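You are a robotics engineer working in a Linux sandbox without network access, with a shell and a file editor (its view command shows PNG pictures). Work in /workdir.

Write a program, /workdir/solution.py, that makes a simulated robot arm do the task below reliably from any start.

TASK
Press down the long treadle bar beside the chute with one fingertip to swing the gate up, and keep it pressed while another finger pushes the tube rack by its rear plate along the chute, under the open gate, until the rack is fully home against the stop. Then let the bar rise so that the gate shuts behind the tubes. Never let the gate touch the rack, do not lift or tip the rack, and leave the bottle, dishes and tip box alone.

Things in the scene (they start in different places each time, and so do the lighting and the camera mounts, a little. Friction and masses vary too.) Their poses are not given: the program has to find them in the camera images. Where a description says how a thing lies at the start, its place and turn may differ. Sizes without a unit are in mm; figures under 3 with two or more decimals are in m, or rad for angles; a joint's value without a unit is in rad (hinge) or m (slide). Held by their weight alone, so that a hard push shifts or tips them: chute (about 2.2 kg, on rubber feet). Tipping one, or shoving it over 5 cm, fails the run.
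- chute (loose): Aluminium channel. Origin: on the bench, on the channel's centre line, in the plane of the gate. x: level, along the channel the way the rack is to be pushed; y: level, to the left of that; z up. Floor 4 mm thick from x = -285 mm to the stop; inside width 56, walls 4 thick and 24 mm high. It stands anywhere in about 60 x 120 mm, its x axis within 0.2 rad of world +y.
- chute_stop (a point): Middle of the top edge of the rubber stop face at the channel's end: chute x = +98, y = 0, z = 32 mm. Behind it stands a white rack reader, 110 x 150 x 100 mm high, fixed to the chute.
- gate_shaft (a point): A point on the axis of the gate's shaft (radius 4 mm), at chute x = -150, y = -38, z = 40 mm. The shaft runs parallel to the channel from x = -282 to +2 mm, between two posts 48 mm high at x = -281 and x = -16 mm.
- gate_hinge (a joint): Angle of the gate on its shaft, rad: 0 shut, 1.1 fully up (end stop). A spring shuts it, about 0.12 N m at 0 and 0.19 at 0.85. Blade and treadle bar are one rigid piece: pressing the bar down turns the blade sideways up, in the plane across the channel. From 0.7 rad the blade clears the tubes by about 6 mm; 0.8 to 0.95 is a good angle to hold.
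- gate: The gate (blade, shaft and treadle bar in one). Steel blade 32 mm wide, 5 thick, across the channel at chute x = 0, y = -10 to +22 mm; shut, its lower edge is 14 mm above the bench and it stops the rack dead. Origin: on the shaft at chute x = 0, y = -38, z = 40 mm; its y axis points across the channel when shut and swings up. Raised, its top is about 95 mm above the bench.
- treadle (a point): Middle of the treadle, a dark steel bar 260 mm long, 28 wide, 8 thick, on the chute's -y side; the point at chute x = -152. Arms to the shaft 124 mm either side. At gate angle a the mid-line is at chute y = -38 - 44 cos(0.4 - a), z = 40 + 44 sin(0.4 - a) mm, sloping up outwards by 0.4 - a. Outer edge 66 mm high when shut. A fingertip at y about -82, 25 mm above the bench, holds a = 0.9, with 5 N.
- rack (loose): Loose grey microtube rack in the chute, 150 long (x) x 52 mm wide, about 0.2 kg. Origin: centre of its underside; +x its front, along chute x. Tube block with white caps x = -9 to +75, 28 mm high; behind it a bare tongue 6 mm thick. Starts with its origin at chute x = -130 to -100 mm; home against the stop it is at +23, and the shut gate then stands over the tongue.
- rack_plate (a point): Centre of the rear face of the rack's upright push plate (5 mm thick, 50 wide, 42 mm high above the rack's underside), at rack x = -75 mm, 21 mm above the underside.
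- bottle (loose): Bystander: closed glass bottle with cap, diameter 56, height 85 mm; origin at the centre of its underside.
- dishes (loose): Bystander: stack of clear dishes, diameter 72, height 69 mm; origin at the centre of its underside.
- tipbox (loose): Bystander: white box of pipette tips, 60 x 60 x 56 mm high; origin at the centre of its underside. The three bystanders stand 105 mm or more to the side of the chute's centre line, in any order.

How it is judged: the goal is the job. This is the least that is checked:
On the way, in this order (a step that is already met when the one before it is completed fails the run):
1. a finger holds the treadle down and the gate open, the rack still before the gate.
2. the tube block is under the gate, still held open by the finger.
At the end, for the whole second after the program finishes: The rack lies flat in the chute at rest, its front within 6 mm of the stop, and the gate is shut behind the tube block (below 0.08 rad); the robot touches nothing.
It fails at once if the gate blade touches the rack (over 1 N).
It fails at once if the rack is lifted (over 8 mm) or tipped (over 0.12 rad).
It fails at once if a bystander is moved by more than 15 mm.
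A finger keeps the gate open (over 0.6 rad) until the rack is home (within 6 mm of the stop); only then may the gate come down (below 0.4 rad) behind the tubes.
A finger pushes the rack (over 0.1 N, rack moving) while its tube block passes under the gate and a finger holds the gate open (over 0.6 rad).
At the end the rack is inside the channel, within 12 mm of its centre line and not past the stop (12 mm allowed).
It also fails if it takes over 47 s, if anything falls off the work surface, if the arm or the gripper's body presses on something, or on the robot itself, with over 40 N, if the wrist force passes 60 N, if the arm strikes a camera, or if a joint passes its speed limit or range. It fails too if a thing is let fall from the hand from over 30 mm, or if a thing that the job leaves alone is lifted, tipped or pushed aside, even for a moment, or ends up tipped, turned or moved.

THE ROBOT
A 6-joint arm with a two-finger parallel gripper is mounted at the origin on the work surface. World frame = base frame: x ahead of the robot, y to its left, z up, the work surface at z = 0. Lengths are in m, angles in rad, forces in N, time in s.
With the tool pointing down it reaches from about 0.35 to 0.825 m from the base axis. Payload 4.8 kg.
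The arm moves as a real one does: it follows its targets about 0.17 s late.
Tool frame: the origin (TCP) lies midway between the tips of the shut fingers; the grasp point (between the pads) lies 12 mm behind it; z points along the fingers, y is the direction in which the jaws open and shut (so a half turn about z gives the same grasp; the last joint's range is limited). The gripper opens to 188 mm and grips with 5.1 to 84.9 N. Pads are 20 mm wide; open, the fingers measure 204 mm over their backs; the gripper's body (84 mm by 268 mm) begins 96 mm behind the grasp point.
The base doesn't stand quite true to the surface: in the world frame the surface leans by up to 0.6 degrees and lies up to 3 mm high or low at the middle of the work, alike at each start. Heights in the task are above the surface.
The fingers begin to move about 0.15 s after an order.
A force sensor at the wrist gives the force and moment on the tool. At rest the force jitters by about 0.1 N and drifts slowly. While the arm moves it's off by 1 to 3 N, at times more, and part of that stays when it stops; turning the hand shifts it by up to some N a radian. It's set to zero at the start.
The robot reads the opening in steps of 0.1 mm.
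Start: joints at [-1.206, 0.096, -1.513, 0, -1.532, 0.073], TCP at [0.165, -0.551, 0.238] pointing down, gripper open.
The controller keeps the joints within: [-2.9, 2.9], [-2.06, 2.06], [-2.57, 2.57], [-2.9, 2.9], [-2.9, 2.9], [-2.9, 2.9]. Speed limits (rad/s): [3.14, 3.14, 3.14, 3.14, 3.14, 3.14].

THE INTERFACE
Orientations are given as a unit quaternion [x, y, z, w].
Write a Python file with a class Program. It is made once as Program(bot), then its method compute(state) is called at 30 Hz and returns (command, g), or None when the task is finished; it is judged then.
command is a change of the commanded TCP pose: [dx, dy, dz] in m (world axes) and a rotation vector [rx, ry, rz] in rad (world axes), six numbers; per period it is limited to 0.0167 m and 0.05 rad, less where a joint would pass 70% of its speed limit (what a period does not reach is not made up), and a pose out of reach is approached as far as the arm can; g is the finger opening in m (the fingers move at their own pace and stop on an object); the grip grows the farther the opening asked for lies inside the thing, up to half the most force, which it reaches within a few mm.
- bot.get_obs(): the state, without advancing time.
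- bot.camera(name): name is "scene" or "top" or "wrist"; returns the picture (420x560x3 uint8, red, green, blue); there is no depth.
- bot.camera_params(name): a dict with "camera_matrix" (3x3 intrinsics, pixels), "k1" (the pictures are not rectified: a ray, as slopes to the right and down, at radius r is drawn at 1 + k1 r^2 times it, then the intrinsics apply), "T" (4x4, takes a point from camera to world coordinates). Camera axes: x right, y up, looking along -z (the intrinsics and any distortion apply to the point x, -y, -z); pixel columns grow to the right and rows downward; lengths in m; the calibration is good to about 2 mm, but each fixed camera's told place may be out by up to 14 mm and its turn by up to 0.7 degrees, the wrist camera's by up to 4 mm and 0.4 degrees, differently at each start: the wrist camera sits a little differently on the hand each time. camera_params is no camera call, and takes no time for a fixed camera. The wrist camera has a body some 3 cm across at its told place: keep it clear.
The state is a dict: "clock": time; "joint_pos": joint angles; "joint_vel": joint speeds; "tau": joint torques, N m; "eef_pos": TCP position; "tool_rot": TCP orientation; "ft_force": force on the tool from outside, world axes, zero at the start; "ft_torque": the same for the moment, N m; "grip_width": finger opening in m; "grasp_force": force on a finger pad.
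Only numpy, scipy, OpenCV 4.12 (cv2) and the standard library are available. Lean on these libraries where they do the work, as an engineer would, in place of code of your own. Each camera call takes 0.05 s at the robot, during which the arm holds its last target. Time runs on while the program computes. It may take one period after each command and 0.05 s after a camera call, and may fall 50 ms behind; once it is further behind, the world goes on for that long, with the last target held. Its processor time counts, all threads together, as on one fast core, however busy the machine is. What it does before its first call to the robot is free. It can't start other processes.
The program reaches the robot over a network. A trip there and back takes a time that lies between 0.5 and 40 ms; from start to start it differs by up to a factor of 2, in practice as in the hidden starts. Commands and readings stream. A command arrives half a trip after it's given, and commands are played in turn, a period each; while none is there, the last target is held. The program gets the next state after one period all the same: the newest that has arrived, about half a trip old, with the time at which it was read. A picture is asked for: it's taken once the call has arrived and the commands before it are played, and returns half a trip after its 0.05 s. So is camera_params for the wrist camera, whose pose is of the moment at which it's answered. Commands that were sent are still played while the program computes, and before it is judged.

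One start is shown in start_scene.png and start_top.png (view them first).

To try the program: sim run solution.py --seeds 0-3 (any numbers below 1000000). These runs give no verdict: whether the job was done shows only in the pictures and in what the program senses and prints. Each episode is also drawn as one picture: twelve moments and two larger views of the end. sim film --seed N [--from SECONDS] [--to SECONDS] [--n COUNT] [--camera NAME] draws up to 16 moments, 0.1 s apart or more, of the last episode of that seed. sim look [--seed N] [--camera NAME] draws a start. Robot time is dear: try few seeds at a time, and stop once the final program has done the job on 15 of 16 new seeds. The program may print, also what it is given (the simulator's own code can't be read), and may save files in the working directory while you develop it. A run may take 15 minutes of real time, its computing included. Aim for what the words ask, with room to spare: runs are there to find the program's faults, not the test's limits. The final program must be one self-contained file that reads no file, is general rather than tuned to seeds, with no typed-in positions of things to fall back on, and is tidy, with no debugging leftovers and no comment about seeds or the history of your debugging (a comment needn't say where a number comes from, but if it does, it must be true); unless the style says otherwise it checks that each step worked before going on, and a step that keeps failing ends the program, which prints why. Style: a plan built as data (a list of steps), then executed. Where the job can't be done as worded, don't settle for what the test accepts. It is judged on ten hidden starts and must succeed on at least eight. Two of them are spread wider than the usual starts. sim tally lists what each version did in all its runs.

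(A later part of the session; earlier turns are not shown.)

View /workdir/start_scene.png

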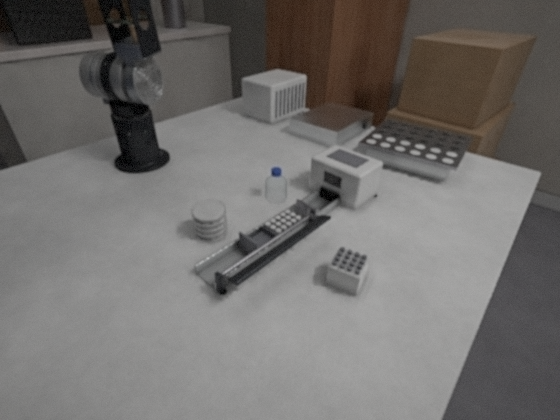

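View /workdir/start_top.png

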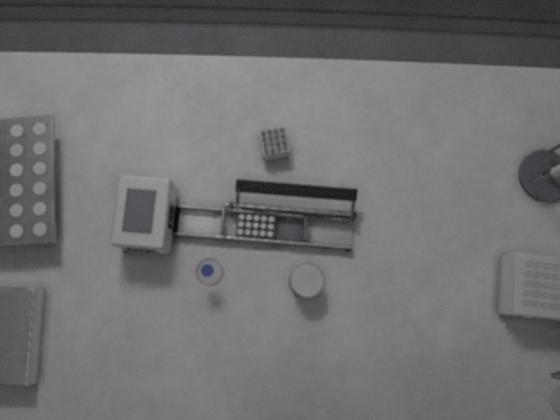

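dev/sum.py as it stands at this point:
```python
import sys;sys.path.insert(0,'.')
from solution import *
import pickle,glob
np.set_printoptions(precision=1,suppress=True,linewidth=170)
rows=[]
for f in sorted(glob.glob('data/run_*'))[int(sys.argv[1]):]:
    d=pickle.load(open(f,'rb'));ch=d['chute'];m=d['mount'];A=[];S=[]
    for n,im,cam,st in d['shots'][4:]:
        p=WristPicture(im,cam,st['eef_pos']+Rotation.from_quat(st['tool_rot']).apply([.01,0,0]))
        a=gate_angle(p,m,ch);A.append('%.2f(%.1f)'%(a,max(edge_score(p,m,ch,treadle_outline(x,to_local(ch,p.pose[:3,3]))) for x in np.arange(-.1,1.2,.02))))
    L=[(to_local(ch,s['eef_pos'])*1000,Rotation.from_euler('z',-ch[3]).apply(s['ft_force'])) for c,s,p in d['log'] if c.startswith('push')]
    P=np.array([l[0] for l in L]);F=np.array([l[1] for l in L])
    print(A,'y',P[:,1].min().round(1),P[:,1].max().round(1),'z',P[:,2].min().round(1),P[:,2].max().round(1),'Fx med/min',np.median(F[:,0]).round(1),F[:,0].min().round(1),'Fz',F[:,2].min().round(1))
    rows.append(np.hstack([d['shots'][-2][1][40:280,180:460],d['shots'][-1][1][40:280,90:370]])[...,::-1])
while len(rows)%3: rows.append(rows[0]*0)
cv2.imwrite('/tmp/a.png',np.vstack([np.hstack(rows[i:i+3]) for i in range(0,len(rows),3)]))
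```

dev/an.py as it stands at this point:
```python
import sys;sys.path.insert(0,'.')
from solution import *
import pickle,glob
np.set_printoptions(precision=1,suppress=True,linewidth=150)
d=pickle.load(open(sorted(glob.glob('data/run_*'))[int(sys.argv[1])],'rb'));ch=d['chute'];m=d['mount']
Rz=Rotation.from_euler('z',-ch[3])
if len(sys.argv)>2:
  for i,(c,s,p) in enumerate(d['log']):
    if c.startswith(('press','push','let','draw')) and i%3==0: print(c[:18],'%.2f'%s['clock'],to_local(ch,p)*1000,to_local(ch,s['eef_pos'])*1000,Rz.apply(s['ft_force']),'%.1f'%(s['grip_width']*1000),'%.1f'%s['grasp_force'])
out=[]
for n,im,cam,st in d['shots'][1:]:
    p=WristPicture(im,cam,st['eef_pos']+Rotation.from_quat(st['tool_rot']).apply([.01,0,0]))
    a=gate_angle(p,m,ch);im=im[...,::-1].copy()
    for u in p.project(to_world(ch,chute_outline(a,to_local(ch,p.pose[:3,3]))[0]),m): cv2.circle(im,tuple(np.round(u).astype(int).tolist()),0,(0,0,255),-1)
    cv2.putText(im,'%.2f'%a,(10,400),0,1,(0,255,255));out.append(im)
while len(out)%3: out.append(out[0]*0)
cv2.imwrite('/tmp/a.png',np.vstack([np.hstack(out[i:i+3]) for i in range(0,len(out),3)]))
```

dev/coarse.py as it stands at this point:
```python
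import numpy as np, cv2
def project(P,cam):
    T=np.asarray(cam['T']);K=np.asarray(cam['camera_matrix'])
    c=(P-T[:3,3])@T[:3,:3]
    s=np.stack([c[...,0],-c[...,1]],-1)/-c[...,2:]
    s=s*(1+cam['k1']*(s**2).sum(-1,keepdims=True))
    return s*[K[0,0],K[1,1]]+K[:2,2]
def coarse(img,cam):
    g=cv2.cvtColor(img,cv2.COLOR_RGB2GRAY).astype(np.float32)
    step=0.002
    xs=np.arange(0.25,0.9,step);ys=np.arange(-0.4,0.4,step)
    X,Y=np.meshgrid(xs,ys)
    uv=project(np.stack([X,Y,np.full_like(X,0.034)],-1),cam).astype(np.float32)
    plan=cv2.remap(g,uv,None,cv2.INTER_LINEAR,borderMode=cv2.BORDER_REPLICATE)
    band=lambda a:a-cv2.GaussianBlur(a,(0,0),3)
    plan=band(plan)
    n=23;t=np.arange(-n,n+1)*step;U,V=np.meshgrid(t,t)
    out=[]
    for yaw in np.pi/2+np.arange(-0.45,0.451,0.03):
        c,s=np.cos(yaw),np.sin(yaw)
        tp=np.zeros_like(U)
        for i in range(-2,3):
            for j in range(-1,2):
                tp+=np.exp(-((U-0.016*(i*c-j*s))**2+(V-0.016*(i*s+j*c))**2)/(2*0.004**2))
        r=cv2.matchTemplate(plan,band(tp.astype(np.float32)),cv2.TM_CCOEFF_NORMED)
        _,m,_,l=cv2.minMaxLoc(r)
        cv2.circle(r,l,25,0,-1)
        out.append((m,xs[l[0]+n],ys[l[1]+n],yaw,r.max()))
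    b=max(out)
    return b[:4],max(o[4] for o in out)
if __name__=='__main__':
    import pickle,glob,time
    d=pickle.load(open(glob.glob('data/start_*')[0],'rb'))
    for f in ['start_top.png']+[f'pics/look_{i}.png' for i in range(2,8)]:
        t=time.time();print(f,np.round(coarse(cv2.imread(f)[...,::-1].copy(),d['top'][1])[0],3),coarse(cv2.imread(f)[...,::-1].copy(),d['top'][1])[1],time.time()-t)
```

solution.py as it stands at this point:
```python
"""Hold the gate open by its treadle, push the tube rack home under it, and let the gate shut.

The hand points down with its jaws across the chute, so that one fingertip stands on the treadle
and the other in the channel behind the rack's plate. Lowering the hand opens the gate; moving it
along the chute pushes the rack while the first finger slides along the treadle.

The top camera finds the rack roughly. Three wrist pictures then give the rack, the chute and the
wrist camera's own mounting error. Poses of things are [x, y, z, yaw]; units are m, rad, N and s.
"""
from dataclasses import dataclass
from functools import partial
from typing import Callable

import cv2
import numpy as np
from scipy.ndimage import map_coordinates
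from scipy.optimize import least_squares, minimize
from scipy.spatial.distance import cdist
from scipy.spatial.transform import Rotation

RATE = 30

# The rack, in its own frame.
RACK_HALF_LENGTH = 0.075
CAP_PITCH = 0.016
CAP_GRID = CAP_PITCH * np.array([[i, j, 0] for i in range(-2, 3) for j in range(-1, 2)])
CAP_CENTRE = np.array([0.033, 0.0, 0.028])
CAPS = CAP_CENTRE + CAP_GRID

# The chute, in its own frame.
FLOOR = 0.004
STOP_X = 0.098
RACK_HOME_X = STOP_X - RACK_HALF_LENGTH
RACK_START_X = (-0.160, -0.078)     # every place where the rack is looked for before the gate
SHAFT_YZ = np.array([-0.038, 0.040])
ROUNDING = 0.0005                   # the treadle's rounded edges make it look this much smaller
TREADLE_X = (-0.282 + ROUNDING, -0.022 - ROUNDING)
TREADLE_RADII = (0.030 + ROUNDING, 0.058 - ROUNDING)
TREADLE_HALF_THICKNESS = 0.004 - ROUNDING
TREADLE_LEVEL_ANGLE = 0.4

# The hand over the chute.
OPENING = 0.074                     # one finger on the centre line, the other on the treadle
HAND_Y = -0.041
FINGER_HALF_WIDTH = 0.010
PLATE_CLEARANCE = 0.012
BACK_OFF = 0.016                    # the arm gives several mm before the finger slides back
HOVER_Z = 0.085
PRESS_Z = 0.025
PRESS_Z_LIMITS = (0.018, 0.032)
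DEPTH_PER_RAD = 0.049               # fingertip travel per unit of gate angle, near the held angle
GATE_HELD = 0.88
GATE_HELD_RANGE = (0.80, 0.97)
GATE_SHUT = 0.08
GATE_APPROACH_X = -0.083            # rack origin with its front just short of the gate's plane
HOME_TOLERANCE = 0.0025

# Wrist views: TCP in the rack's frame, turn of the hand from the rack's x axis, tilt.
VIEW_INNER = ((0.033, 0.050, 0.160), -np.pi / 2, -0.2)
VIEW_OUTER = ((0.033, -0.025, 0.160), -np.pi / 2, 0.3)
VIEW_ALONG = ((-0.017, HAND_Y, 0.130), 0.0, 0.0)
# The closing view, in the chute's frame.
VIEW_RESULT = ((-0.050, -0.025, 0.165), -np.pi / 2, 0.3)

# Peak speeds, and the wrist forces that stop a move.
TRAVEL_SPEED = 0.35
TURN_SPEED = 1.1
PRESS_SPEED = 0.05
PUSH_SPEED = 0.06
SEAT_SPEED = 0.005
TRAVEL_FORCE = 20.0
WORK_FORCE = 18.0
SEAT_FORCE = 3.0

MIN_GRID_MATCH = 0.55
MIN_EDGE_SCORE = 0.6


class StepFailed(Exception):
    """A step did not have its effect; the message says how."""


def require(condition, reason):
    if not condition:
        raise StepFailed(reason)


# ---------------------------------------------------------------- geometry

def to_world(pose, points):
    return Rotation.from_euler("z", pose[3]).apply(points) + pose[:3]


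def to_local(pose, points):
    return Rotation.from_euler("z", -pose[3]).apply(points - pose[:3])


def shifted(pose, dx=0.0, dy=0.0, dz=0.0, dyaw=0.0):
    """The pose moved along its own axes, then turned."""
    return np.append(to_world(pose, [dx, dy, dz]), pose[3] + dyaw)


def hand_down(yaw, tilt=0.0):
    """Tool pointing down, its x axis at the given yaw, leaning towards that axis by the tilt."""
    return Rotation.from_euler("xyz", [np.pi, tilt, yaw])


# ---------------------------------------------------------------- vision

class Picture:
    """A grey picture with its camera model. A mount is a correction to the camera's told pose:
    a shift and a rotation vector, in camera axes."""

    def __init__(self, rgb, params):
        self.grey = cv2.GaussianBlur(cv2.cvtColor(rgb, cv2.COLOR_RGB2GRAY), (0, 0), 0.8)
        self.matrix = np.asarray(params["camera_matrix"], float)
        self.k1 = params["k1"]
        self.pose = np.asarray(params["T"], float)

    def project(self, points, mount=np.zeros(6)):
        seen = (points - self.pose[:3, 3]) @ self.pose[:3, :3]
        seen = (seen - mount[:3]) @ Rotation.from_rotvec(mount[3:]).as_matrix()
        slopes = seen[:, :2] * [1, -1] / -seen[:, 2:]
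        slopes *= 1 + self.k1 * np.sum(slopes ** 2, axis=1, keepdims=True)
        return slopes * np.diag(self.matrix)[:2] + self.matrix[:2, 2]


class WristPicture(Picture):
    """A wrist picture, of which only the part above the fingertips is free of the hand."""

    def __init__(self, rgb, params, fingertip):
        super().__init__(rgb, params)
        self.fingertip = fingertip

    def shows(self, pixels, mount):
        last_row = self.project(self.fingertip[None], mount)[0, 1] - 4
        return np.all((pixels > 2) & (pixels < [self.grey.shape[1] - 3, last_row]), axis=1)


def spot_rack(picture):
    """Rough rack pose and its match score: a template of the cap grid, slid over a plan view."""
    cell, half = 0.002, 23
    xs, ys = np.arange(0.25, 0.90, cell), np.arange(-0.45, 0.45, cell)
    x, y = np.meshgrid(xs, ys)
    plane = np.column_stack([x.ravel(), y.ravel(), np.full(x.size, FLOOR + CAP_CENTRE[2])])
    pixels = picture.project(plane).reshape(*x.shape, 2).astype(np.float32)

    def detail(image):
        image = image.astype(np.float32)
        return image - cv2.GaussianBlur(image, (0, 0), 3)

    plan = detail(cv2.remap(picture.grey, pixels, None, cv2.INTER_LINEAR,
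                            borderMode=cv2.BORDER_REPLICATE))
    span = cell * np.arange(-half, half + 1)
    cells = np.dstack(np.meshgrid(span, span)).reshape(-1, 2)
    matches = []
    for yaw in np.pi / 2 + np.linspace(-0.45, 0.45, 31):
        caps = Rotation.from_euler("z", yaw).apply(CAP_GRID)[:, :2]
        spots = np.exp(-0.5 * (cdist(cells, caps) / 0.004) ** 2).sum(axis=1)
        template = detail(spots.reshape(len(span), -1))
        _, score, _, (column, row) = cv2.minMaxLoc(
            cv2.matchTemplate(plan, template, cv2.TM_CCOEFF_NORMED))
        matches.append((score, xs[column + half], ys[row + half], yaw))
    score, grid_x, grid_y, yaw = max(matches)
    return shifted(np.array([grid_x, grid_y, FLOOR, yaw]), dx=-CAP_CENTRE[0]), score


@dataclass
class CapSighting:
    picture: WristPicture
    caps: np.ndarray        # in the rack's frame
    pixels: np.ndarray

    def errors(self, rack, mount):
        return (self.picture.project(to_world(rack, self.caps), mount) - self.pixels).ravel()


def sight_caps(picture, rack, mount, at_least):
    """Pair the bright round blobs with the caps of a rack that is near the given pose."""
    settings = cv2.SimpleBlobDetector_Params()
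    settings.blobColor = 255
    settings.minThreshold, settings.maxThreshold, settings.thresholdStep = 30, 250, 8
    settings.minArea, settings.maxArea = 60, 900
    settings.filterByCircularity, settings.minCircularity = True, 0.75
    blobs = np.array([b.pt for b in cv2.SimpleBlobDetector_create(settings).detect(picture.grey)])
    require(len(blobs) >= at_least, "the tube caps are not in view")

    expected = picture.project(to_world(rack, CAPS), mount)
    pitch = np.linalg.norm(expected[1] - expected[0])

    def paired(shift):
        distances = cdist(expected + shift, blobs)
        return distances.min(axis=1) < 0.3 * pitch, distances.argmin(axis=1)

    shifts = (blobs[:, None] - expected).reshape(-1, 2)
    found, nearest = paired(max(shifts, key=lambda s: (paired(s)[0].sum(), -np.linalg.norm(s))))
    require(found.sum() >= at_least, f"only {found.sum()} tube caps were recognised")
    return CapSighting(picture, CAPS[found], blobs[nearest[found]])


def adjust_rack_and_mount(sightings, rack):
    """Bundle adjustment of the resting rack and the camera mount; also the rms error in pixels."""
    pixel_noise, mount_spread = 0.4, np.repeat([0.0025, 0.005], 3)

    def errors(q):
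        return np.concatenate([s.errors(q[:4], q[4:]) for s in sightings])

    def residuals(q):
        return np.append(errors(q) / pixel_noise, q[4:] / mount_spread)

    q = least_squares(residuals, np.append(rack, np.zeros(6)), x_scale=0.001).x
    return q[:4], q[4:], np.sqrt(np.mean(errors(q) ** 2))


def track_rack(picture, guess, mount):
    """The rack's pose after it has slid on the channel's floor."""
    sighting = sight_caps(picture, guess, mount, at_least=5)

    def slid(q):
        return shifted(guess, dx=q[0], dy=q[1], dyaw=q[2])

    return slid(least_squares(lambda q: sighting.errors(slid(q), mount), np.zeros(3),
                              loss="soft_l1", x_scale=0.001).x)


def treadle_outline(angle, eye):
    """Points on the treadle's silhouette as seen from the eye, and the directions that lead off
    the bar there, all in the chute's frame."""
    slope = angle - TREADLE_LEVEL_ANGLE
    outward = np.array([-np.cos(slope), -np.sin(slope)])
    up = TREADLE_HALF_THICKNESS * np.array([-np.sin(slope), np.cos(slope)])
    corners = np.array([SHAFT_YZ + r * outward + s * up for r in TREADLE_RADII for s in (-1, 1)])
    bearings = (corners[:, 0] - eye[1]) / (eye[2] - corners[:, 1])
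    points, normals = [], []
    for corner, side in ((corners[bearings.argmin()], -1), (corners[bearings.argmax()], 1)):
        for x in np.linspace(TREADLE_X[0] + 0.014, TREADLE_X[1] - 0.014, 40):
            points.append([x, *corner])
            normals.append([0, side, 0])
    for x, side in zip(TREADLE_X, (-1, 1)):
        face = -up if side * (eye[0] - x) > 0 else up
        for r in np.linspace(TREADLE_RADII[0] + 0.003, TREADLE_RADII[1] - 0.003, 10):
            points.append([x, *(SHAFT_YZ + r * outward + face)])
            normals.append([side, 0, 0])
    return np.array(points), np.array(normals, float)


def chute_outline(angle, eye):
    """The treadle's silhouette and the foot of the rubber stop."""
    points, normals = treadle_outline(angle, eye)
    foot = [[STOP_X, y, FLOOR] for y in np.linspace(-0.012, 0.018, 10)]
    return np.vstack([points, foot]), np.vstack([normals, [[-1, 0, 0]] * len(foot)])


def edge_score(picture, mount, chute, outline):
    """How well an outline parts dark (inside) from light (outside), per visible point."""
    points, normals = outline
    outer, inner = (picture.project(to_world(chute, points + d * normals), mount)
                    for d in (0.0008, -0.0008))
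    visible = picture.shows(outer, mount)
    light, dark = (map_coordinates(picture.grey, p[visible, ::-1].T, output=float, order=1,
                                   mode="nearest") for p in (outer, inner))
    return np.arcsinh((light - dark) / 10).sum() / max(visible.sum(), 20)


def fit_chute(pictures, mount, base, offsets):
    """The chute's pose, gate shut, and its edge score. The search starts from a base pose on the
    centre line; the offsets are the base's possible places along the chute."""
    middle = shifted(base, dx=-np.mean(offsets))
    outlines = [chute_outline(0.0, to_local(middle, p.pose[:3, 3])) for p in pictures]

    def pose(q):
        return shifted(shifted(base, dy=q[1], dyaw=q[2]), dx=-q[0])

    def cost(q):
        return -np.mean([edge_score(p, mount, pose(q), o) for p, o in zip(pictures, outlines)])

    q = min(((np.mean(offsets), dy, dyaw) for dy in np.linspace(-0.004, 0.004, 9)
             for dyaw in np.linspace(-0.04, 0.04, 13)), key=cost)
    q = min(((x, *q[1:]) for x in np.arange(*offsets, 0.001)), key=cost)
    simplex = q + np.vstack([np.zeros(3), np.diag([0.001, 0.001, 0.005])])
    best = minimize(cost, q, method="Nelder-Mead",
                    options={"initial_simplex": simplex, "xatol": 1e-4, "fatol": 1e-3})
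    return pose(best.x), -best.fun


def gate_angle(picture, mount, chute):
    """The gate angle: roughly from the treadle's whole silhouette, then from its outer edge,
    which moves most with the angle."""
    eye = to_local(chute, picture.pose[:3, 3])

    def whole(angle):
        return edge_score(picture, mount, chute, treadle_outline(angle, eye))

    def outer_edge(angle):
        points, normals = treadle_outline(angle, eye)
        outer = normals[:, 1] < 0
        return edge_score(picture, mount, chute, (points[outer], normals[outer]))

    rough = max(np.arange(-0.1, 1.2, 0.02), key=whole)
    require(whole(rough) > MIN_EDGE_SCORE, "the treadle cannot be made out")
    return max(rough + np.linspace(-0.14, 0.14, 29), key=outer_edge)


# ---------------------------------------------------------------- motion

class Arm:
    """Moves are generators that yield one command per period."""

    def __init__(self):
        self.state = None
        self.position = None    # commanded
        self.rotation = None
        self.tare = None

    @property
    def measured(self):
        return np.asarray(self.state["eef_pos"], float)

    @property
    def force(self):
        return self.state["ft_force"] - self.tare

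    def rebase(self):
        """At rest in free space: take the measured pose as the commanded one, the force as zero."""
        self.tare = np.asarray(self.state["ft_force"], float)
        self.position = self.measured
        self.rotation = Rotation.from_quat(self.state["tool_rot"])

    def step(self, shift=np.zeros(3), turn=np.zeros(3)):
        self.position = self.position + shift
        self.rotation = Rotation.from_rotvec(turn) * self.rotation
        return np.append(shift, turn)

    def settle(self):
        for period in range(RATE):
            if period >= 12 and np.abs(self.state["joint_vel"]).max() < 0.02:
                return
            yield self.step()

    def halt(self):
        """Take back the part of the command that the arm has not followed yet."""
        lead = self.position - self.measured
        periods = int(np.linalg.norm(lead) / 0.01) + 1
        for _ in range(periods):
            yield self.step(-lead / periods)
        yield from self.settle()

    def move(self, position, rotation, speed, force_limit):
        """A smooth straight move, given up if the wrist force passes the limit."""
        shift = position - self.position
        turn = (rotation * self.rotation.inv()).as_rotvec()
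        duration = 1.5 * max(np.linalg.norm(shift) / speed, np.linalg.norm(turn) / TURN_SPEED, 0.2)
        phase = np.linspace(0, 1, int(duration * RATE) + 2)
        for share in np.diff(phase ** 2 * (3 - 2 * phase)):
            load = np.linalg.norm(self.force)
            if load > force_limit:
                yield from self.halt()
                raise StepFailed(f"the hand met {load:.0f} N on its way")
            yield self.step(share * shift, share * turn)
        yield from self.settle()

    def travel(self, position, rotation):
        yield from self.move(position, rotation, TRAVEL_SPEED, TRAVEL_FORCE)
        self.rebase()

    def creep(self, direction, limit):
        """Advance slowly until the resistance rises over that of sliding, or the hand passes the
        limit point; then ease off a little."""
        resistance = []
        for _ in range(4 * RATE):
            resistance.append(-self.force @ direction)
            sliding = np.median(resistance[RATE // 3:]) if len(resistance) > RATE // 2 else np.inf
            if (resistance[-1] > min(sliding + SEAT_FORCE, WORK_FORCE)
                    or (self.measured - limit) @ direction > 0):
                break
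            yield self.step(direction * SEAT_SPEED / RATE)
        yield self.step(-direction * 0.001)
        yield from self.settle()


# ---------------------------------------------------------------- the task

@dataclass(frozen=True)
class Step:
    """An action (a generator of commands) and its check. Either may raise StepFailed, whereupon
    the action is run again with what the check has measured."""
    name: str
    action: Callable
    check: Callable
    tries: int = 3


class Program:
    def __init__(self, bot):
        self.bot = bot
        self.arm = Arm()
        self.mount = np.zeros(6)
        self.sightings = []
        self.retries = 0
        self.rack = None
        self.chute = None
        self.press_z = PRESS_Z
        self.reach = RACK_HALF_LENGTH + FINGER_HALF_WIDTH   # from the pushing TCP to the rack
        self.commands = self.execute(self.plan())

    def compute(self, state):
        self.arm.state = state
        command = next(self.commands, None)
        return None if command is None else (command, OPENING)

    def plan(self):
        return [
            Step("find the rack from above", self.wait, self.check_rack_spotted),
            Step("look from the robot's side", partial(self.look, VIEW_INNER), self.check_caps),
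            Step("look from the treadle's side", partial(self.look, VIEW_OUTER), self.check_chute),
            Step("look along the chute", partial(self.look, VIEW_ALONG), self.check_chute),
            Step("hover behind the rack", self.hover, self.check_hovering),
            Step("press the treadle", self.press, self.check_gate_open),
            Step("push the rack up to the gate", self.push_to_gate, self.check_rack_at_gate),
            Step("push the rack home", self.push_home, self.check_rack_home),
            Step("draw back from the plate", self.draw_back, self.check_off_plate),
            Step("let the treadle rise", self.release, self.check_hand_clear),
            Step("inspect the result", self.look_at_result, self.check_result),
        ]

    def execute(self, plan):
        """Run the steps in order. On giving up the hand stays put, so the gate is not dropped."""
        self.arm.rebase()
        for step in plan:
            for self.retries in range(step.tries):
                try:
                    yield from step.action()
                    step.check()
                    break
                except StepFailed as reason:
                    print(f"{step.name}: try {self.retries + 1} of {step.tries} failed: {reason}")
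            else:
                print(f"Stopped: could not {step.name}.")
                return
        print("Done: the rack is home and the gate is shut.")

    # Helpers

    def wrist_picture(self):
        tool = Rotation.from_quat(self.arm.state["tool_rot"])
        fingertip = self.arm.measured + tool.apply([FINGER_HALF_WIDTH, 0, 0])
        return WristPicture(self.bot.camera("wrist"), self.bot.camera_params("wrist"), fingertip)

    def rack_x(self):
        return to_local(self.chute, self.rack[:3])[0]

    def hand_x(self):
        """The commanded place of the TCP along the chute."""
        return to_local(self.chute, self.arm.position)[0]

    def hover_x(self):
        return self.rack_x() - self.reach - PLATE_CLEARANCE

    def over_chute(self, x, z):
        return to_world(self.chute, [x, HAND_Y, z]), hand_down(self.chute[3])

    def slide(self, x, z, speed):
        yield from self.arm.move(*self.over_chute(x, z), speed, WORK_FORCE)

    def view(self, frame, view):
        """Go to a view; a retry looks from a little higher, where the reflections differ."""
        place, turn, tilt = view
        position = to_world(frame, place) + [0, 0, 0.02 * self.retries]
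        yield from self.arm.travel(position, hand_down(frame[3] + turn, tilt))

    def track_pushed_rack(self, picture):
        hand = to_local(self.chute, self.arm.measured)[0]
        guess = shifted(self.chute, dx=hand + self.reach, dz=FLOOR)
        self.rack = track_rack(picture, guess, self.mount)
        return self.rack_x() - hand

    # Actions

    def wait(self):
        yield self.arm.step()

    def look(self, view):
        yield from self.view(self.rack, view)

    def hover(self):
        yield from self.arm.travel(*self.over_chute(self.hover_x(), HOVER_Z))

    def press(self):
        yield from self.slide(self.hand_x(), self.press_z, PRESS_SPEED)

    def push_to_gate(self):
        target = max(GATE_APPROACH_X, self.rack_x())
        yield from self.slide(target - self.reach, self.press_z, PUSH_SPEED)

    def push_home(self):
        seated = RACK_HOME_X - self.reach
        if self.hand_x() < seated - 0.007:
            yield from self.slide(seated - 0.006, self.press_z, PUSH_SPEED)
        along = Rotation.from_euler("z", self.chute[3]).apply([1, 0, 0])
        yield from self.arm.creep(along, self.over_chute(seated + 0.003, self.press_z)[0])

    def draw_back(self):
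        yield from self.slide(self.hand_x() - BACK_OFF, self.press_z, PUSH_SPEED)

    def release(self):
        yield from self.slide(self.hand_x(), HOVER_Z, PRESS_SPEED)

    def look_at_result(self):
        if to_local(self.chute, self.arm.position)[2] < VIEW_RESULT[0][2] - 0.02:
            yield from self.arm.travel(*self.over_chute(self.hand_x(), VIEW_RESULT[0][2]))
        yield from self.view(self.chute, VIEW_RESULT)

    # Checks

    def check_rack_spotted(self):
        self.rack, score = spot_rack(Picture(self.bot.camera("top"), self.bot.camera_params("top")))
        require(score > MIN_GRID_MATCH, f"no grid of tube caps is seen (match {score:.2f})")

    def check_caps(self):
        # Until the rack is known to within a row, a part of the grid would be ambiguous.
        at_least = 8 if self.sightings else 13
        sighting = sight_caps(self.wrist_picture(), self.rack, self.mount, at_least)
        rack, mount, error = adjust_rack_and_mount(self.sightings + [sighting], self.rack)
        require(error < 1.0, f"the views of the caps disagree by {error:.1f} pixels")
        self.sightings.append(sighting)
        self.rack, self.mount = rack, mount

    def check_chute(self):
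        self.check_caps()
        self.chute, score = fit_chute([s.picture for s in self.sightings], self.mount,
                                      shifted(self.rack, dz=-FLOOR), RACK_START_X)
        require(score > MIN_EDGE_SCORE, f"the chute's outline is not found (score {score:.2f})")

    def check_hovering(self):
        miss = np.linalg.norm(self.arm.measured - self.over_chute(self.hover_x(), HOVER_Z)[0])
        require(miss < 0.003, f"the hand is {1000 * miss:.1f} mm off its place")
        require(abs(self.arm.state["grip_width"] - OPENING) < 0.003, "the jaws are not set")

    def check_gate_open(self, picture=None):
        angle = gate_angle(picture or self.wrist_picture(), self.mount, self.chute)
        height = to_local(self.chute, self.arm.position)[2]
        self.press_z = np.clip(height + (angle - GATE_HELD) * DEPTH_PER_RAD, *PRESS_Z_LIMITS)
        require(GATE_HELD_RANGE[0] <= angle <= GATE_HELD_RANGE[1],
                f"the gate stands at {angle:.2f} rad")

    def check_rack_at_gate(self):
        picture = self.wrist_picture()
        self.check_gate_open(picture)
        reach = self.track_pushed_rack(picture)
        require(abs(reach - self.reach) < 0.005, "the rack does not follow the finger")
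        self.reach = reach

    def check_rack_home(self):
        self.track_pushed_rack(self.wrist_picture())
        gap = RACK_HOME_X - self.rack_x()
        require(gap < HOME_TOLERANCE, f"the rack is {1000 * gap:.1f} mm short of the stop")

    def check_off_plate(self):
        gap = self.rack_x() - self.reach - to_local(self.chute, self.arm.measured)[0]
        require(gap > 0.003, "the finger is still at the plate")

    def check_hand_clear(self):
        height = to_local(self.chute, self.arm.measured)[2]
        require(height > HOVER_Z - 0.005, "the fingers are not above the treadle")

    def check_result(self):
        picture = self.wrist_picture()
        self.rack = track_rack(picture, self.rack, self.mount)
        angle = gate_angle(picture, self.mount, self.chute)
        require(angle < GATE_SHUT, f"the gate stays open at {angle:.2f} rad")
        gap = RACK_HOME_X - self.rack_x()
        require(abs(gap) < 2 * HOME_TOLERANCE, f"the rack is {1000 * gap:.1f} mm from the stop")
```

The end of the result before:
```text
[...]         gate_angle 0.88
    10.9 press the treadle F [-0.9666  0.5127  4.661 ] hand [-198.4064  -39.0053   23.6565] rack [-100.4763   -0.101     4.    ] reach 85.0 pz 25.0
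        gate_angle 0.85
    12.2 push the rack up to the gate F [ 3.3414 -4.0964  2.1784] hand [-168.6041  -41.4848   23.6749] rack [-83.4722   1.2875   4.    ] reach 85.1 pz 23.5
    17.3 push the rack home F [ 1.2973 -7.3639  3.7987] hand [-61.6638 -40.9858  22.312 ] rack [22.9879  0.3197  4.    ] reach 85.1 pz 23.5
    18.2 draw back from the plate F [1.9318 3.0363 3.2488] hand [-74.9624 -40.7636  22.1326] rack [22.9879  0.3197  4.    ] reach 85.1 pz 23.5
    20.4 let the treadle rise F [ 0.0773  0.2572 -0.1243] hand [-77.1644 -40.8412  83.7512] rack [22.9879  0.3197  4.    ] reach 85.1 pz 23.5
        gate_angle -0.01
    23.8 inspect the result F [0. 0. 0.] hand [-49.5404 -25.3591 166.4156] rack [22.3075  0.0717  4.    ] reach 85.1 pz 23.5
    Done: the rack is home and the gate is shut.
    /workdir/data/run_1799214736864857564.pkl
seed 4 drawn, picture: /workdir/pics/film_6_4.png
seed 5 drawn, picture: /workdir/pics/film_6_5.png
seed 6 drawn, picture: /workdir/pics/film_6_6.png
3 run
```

```bash
cd /workdir; python3 dev/sum.py 1; cp /tmp/a.png /tmp/b.png; python3 dev/an.py -1 >/dev/null; sim film --seed 4 --from 10 --to 21 --n 16 --camera wrist
```

View /tmp/b.png

View /tmp/a.png

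```text
['0.88(2.5)', '0.85(2.4)', '0.86(1.5)', '-0.01(1.7)'] y -44.2 -39.0 z 22.3 24.1 Fx med/min -4.5 -8.7 Fz 1.1
['0.87(3.0)', '0.90(2.9)', '0.83(2.2)', '-0.01(2.7)'] y -43.9 -39.3 z 21.8 24.2 Fx med/min -5.1 -8.5 Fz 0.8
['0.90(2.1)', '0.85(2.2)', '0.86(1.5)', '0.00(1.3)'] y -44.7 -39.2 z 23.0 24.9 Fx med/min -3.4 -7.4 Fz 0.9
picture: /workdir/pics/part_0_4.png
```

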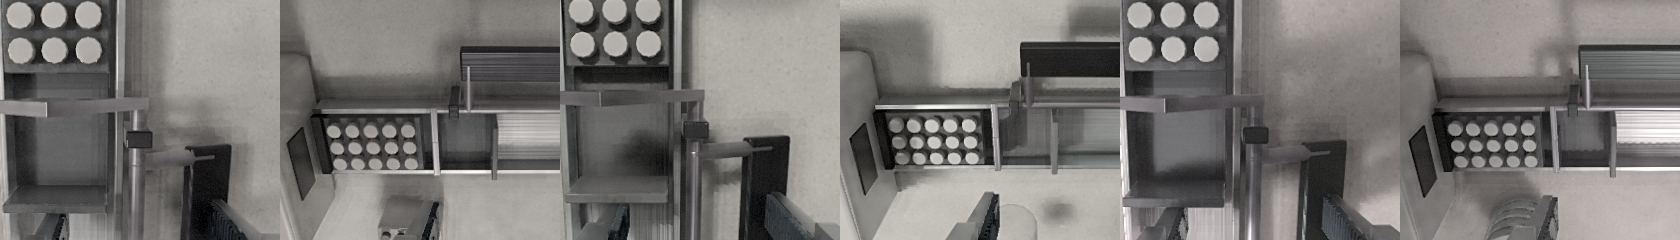

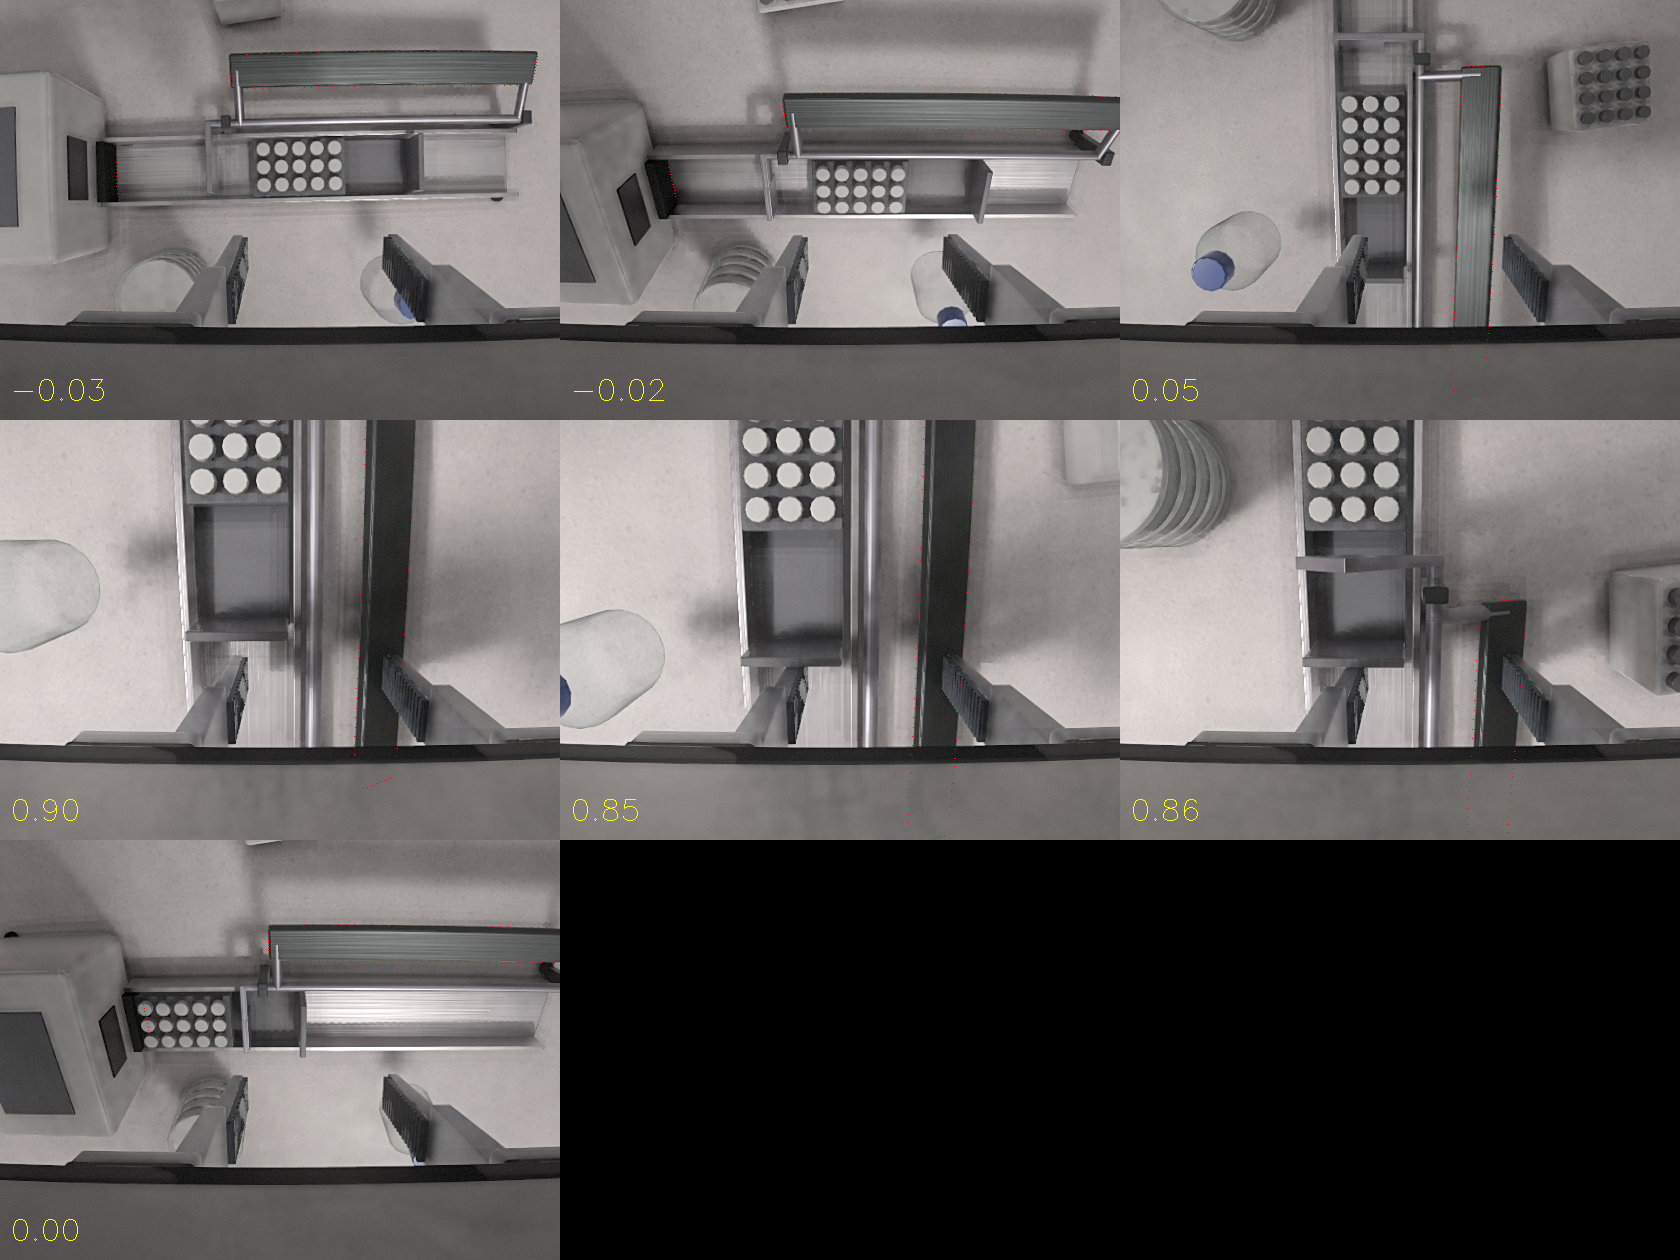

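View /workdir/pics/part_0_4.png

```bash
cd /workdir; for s in $(seq 100 139); do echo $s $(sim look --seed $s --camera top | awk '{print $2}'); done > /tmp/looks.txt; cat > dev/scan.py <<'E'
import sys;sys.path.insert(0,'.')
from solution import *
import pickle,glob
cam=pickle.load(open(glob.glob('data/start_*')[0],'rb'))['top'][1];T=[]
for l in open('/tmp/looks.txt'):
    s,f=l.split();im=cv2.imread(f);p=Picture(im[...,::-1].copy(),cam);r,sc=spot_rack(p)
    print(s,np.round(r,3),round(sc,2),int(np.median(p.grey)))
    u=p.project(to_world(r,CAP_CENTRE)[None])[0].astype(int);c=im[u[1]-70:u[1]+50,max(u[0]-150,0):max(u[0]-150,0)+280].copy();cv2.putText(c,s,(2,14),0,.5,(0,255,255));T.append(c)
cv2.imwrite('/tmp/a.png',np.vstack([np.hstack(T[i:i+5]) for i in range(0,40,5)]))
E
python3 dev/scan.py
```

View /tmp/a.png

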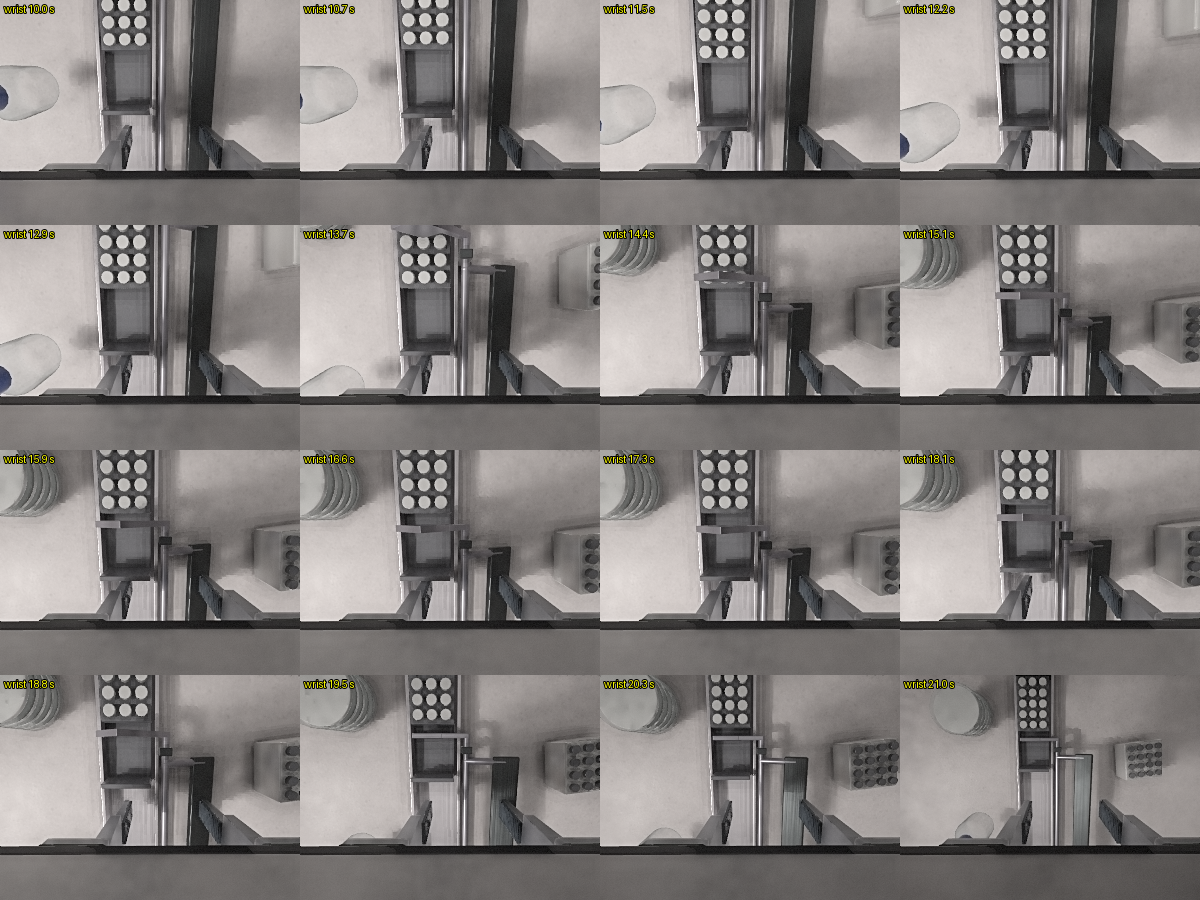

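```text
100 [0.574 0.012 0.004 1.391] 0.85 141
101 [0.572 0.065 0.004 1.571] 0.89 143
102 [ 0.405 -0.071  0.004  1.481] 0.87 132
103 [ 0.521 -0.093  0.004  1.721] 0.86 147
104 [0.458 0.016 0.004 1.391] 0.91 139
105 [ 5.110e-01 -1.000e-03  4.000e-03  1.541e+00] 0.79 126
106 [ 0.458 -0.157  0.004  1.571] 0.88 134
107 [0.499 0.055 0.004 1.661] 0.8 134
108 [0.476 0.069 0.004 1.451] 0.73 120
109 [0.602 0.003 0.004 1.451] 0.84 139
110 [ 0.621 -0.065  0.004  1.541] 0.87 126
111 [0.494 0.065 0.004 1.631] 0.89 141
112 [ 0.554 -0.05   0.004  1.331] 0.85 127
113 [ 0.559 -0.143  0.004  1.601] 0.8 136
114 [ 0.471 -0.121  0.004  1.601] 0.86 121
115 [0.456 0.009 0.004 1.691] 0.76 125
116 [0.63  0.036 0.004 1.751] 0.88 143
117 [ 0.585 -0.163  0.004  1.481] 0.82 140
118 [0.465 0.051 0.004 1.481] 0.87 127
119 [ 0.453 -0.055  0.004  1.421] 0.86 139
120 [0.486 0.041 0.004 1.631] 0.87 143
121 [ 0.535 -0.023  0.004  1.601] 0.83 127
122 [0.496 0.031 0.004 1.451] 0.8 121
123 [ 0.445 -0.179  0.004  1.421] 0.87 140
124 [ 0.499 -0.033  0.004  1.661] 0.9 128
125 [ 0.536 -0.051  0.004  1.451] 0.9 129
126 [ 0.644 -0.016  0.004  1.751] 0.74 133
127 [0.618 0.011 0.004 1.691] 0.8 126
128 [ 0.57  -0.081  0.004  1.511] 0.77 138
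129 [0.479 0.021 0.004 1.721] 0.87 138
130 [ 0.582 -0.069  0.004  1.511] 0.89 130
131 [ 0.614 -0.058  0.004  1.391] 0.87 121
132 [ 0.503 -0.025  0.004  1.721] 0.85 137
133 [ 0.503 -0.003  0.004  1.601] 0.9 142
134 [ 0.493 -0.047  0.004  1.661] 0.86 141
135 [0.592 0.014 0.004 1.751] 0.88 123
136 [ 0.54  -0.109  0.004  1.511] 0.76 146
137 [0.506 0.017 0.004 1.631] 0.72 139
138 [ 0.562 -0.062  0.004  1.751] 0.89 127
139 [0.615 0.016 0.004 1.361] 0.68 135
```

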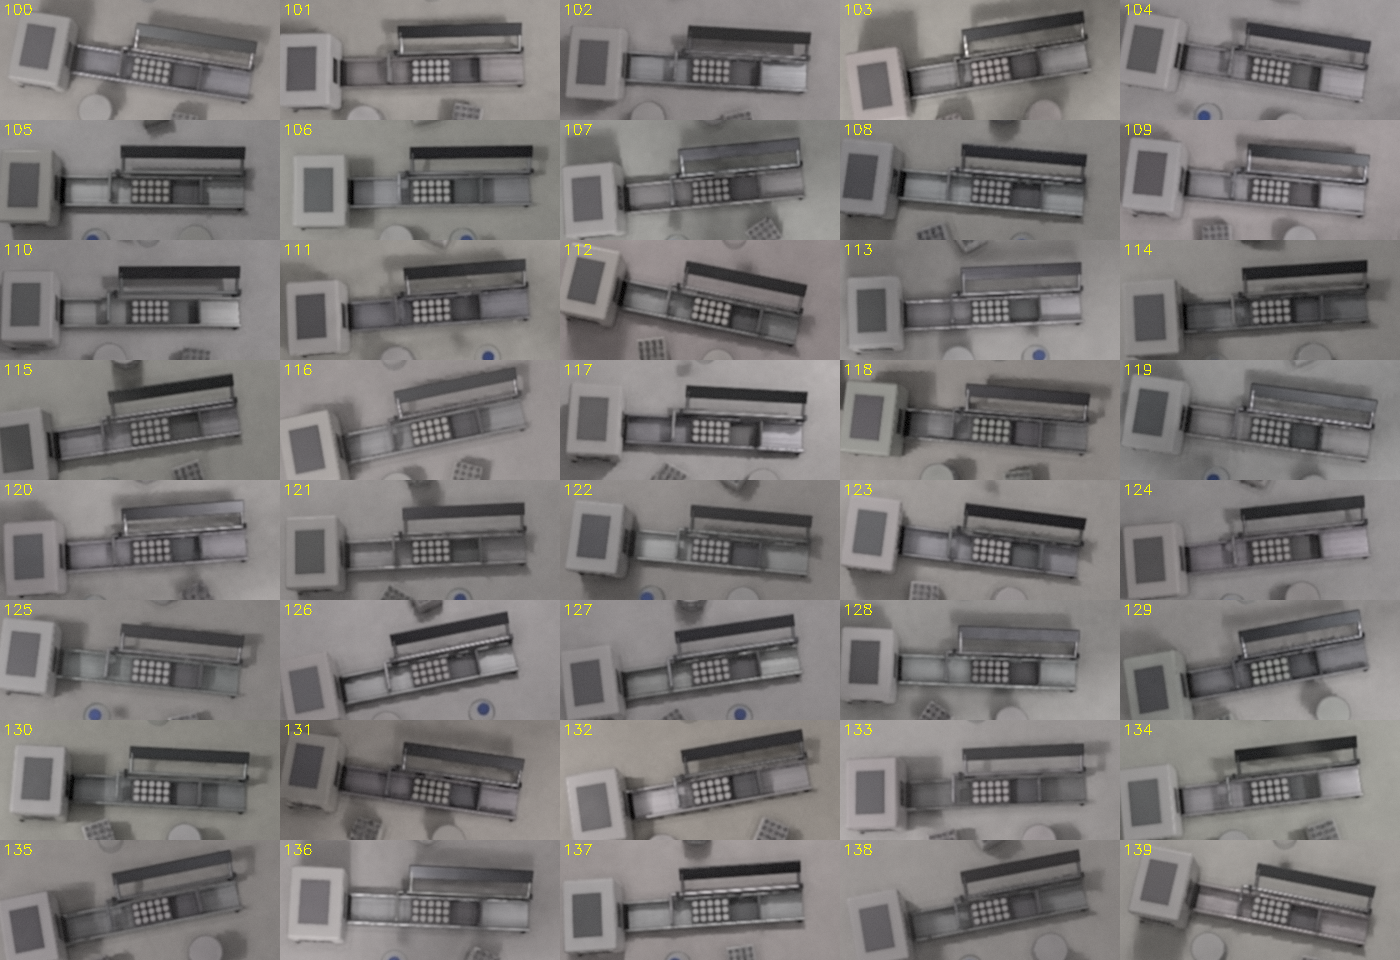

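```bash
cd /workdir; python3 - <<'E'
s=open('solution.py').read()
def rep(a,b):
    global s
    assert s.count(a)==1,a
    s=s.replace(a,b)
rep('partial(self.look, VIEW_OUTER), self.check_chute','partial(self.look, VIEW_OUTER), self.check_caps')
rep('(0.033, 0.050, 0.160)','(0.033, 0.056, 0.160)')
rep('MIN_GRID_MATCH = 0.55','MIN_GRID_MATCH = 0.5')
rep('''        self.reach = RACK_HALF_LENGTH + FINGER_HALF_WIDTH   # from the pushing TCP to the rack''','''        self.reach = RACK_HALF_LENGTH + FINGER_HALF_WIDTH   # TCP to rack origin while pushing''')
open('solution.py','w').write(s)
E
cat solution.py dev/tail.py > dev/rec.py; for s in 107 113 120 128; do sim run dev/rec.py --seeds $s | grep -E "seed|peaks|fit_chute|gate_angle|failed|Done|Stopped|inspect|rack home|Error"; done; python3 dev/sum.py -4
```

View /tmp/a.png

```text
seed 107: ran (25.43 s, 0.28 s of it while the program computed)
  peaks (forces smoothed over 0.04 s; joint_speed as a share of its limit): {'wrist_N': 9.75, 'joint_speed': 0.47}
        fit_chute (array([0.4754, 0.1404, 0.0023, 1.6758]), np.float64(2.057190737422152))
        gate_angle 0.89
        gate_angle 0.84
    17.4 push the rack home F [ 4.7388 -9.102   3.3216] hand [-61.5043 -38.4834  22.7002] rack [22.732   0.4316  4.    ] reach 84.4 pz 23.5
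        gate_angle -0.01
    24.0 inspect the result F [0. 0. 0.] hand [-49.8125 -25.4207 166.3495] rack [22.3194  0.2676  4.    ] reach 84.4 pz 23.5
    Done: the rack is home and the gate is shut.
seed 107 drawn, picture: /workdir/pics/film_7_107.png
seed 113: ran (25.0 s, 0.28 s of it while the program computed)
  peaks (forces smoothed over 0.04 s; joint_speed as a share of its limit): {'wrist_N': 8.89, 'joint_speed': 0.46}
        fit_chute (array([ 0.5645, -0.0223,  0.0033,  1.6254]), np.float64(1.7380731541229653))
        gate_angle 0.89
        gate_angle 0.85
    17.0 push the rack home F [ 2.321  -9.4211  3.4196] hand [-61.9818 -41.1024  23.482 ] rack [22.4573 -0.0714  4.    ] reach 84.7 pz 24.0
        gate_angle 0.0
    23.5 inspect the result F [0. 0. 0.] hand [-50.3171 -25.4125 166.5773] rack [22.1368 -0.8463  4.    ] reach 84.7 pz 24.0
    Done: the rack is home and the gate is shut.
seed 113 drawn, picture: /workdir/pics/film_8_113.png
seed 120: ran (25.14 s, 0.29 s of it while the program computed)
  peaks (forces smoothed over 0.04 s; joint_speed as a share of its limit): {'wrist_N': 8.25, 'joint_speed': 0.47}
        fit_chute (array([0.4824, 0.1311, 0.0021, 1.6394]), np.float64(2.0940547981827904))
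        gate_angle 0.9
        gate_angle 0.85
    17.2 push the rack home F [ 1.6838 -7.426   4.011 ] hand [-61.2387 -40.6868  23.3234] rack [22.8909  0.7998  4.    ] reach 84.5 pz 24.5
        gate_angle -0.02
    23.7 inspect the result F [0. 0. 0.] hand [-49.8081 -25.4088 166.2891] rack [22.3592  0.3727  4.    ] reach 84.5 pz 24.5
    Done: the rack is home and the gate is shut.
seed 120 drawn, picture: /workdir/pics/film_9_120.png
seed 128: ran (25.38 s, 0.26 s of it while the program computed)
  peaks (forces smoothed over 0.04 s; joint_speed as a share of its limit): {'wrist_N': 8.06, 'joint_speed': 0.46}
        fit_chute (array([0.5579, 0.0259, 0.003 , 1.539 ]), np.float64(1.616611006536731))
        gate_angle 0.85
        gate_angle 0.85
    17.3 push the rack home F [ 2.812  -8.142   2.1427] hand [-61.985  -41.5767  21.6215] rack [22.7851  0.5185  4.    ] reach 85.0 pz 22.1
        gate_angle 0.0
    23.9 inspect the result F [0. 0. 0.] hand [-49.9282 -25.4434 166.5435] rack [22.107   0.8877  4.    ] reach 85.0 pz 22.1
    Done: the rack is home and the gate is shut.
seed 128 drawn, picture: /workdir/pics/film_10_128.png
['0.89(2.5)', '0.84(2.3)', '0.88(1.4)', '-0.01(1.8)'] y -43.2 -38.5 z 22.0 24.3 Fx med/min -3.8 -8.3 Fz 0.6
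['0.89(2.4)', '0.85(2.4)', '0.85(1.5)', '0.00(0.9)'] y -41.6 -38.7 z 21.4 25.0 Fx med/min -5.0 -9.0 Fz 0.6
['0.90(1.7)', '0.85(1.7)', '0.86(1.7)', '-0.02(2.1)'] y -43.1 -38.6 z 22.4 24.9 Fx med/min -4.1 -8.2 Fz 0.9
['0.85(1.4)', '0.85(1.3)', '0.87(1.1)', '0.00(1.2)'] y -43.7 -40.0 z 21.6 24.7 Fx med/min -4.8 -8.3 Fz 0.7
```

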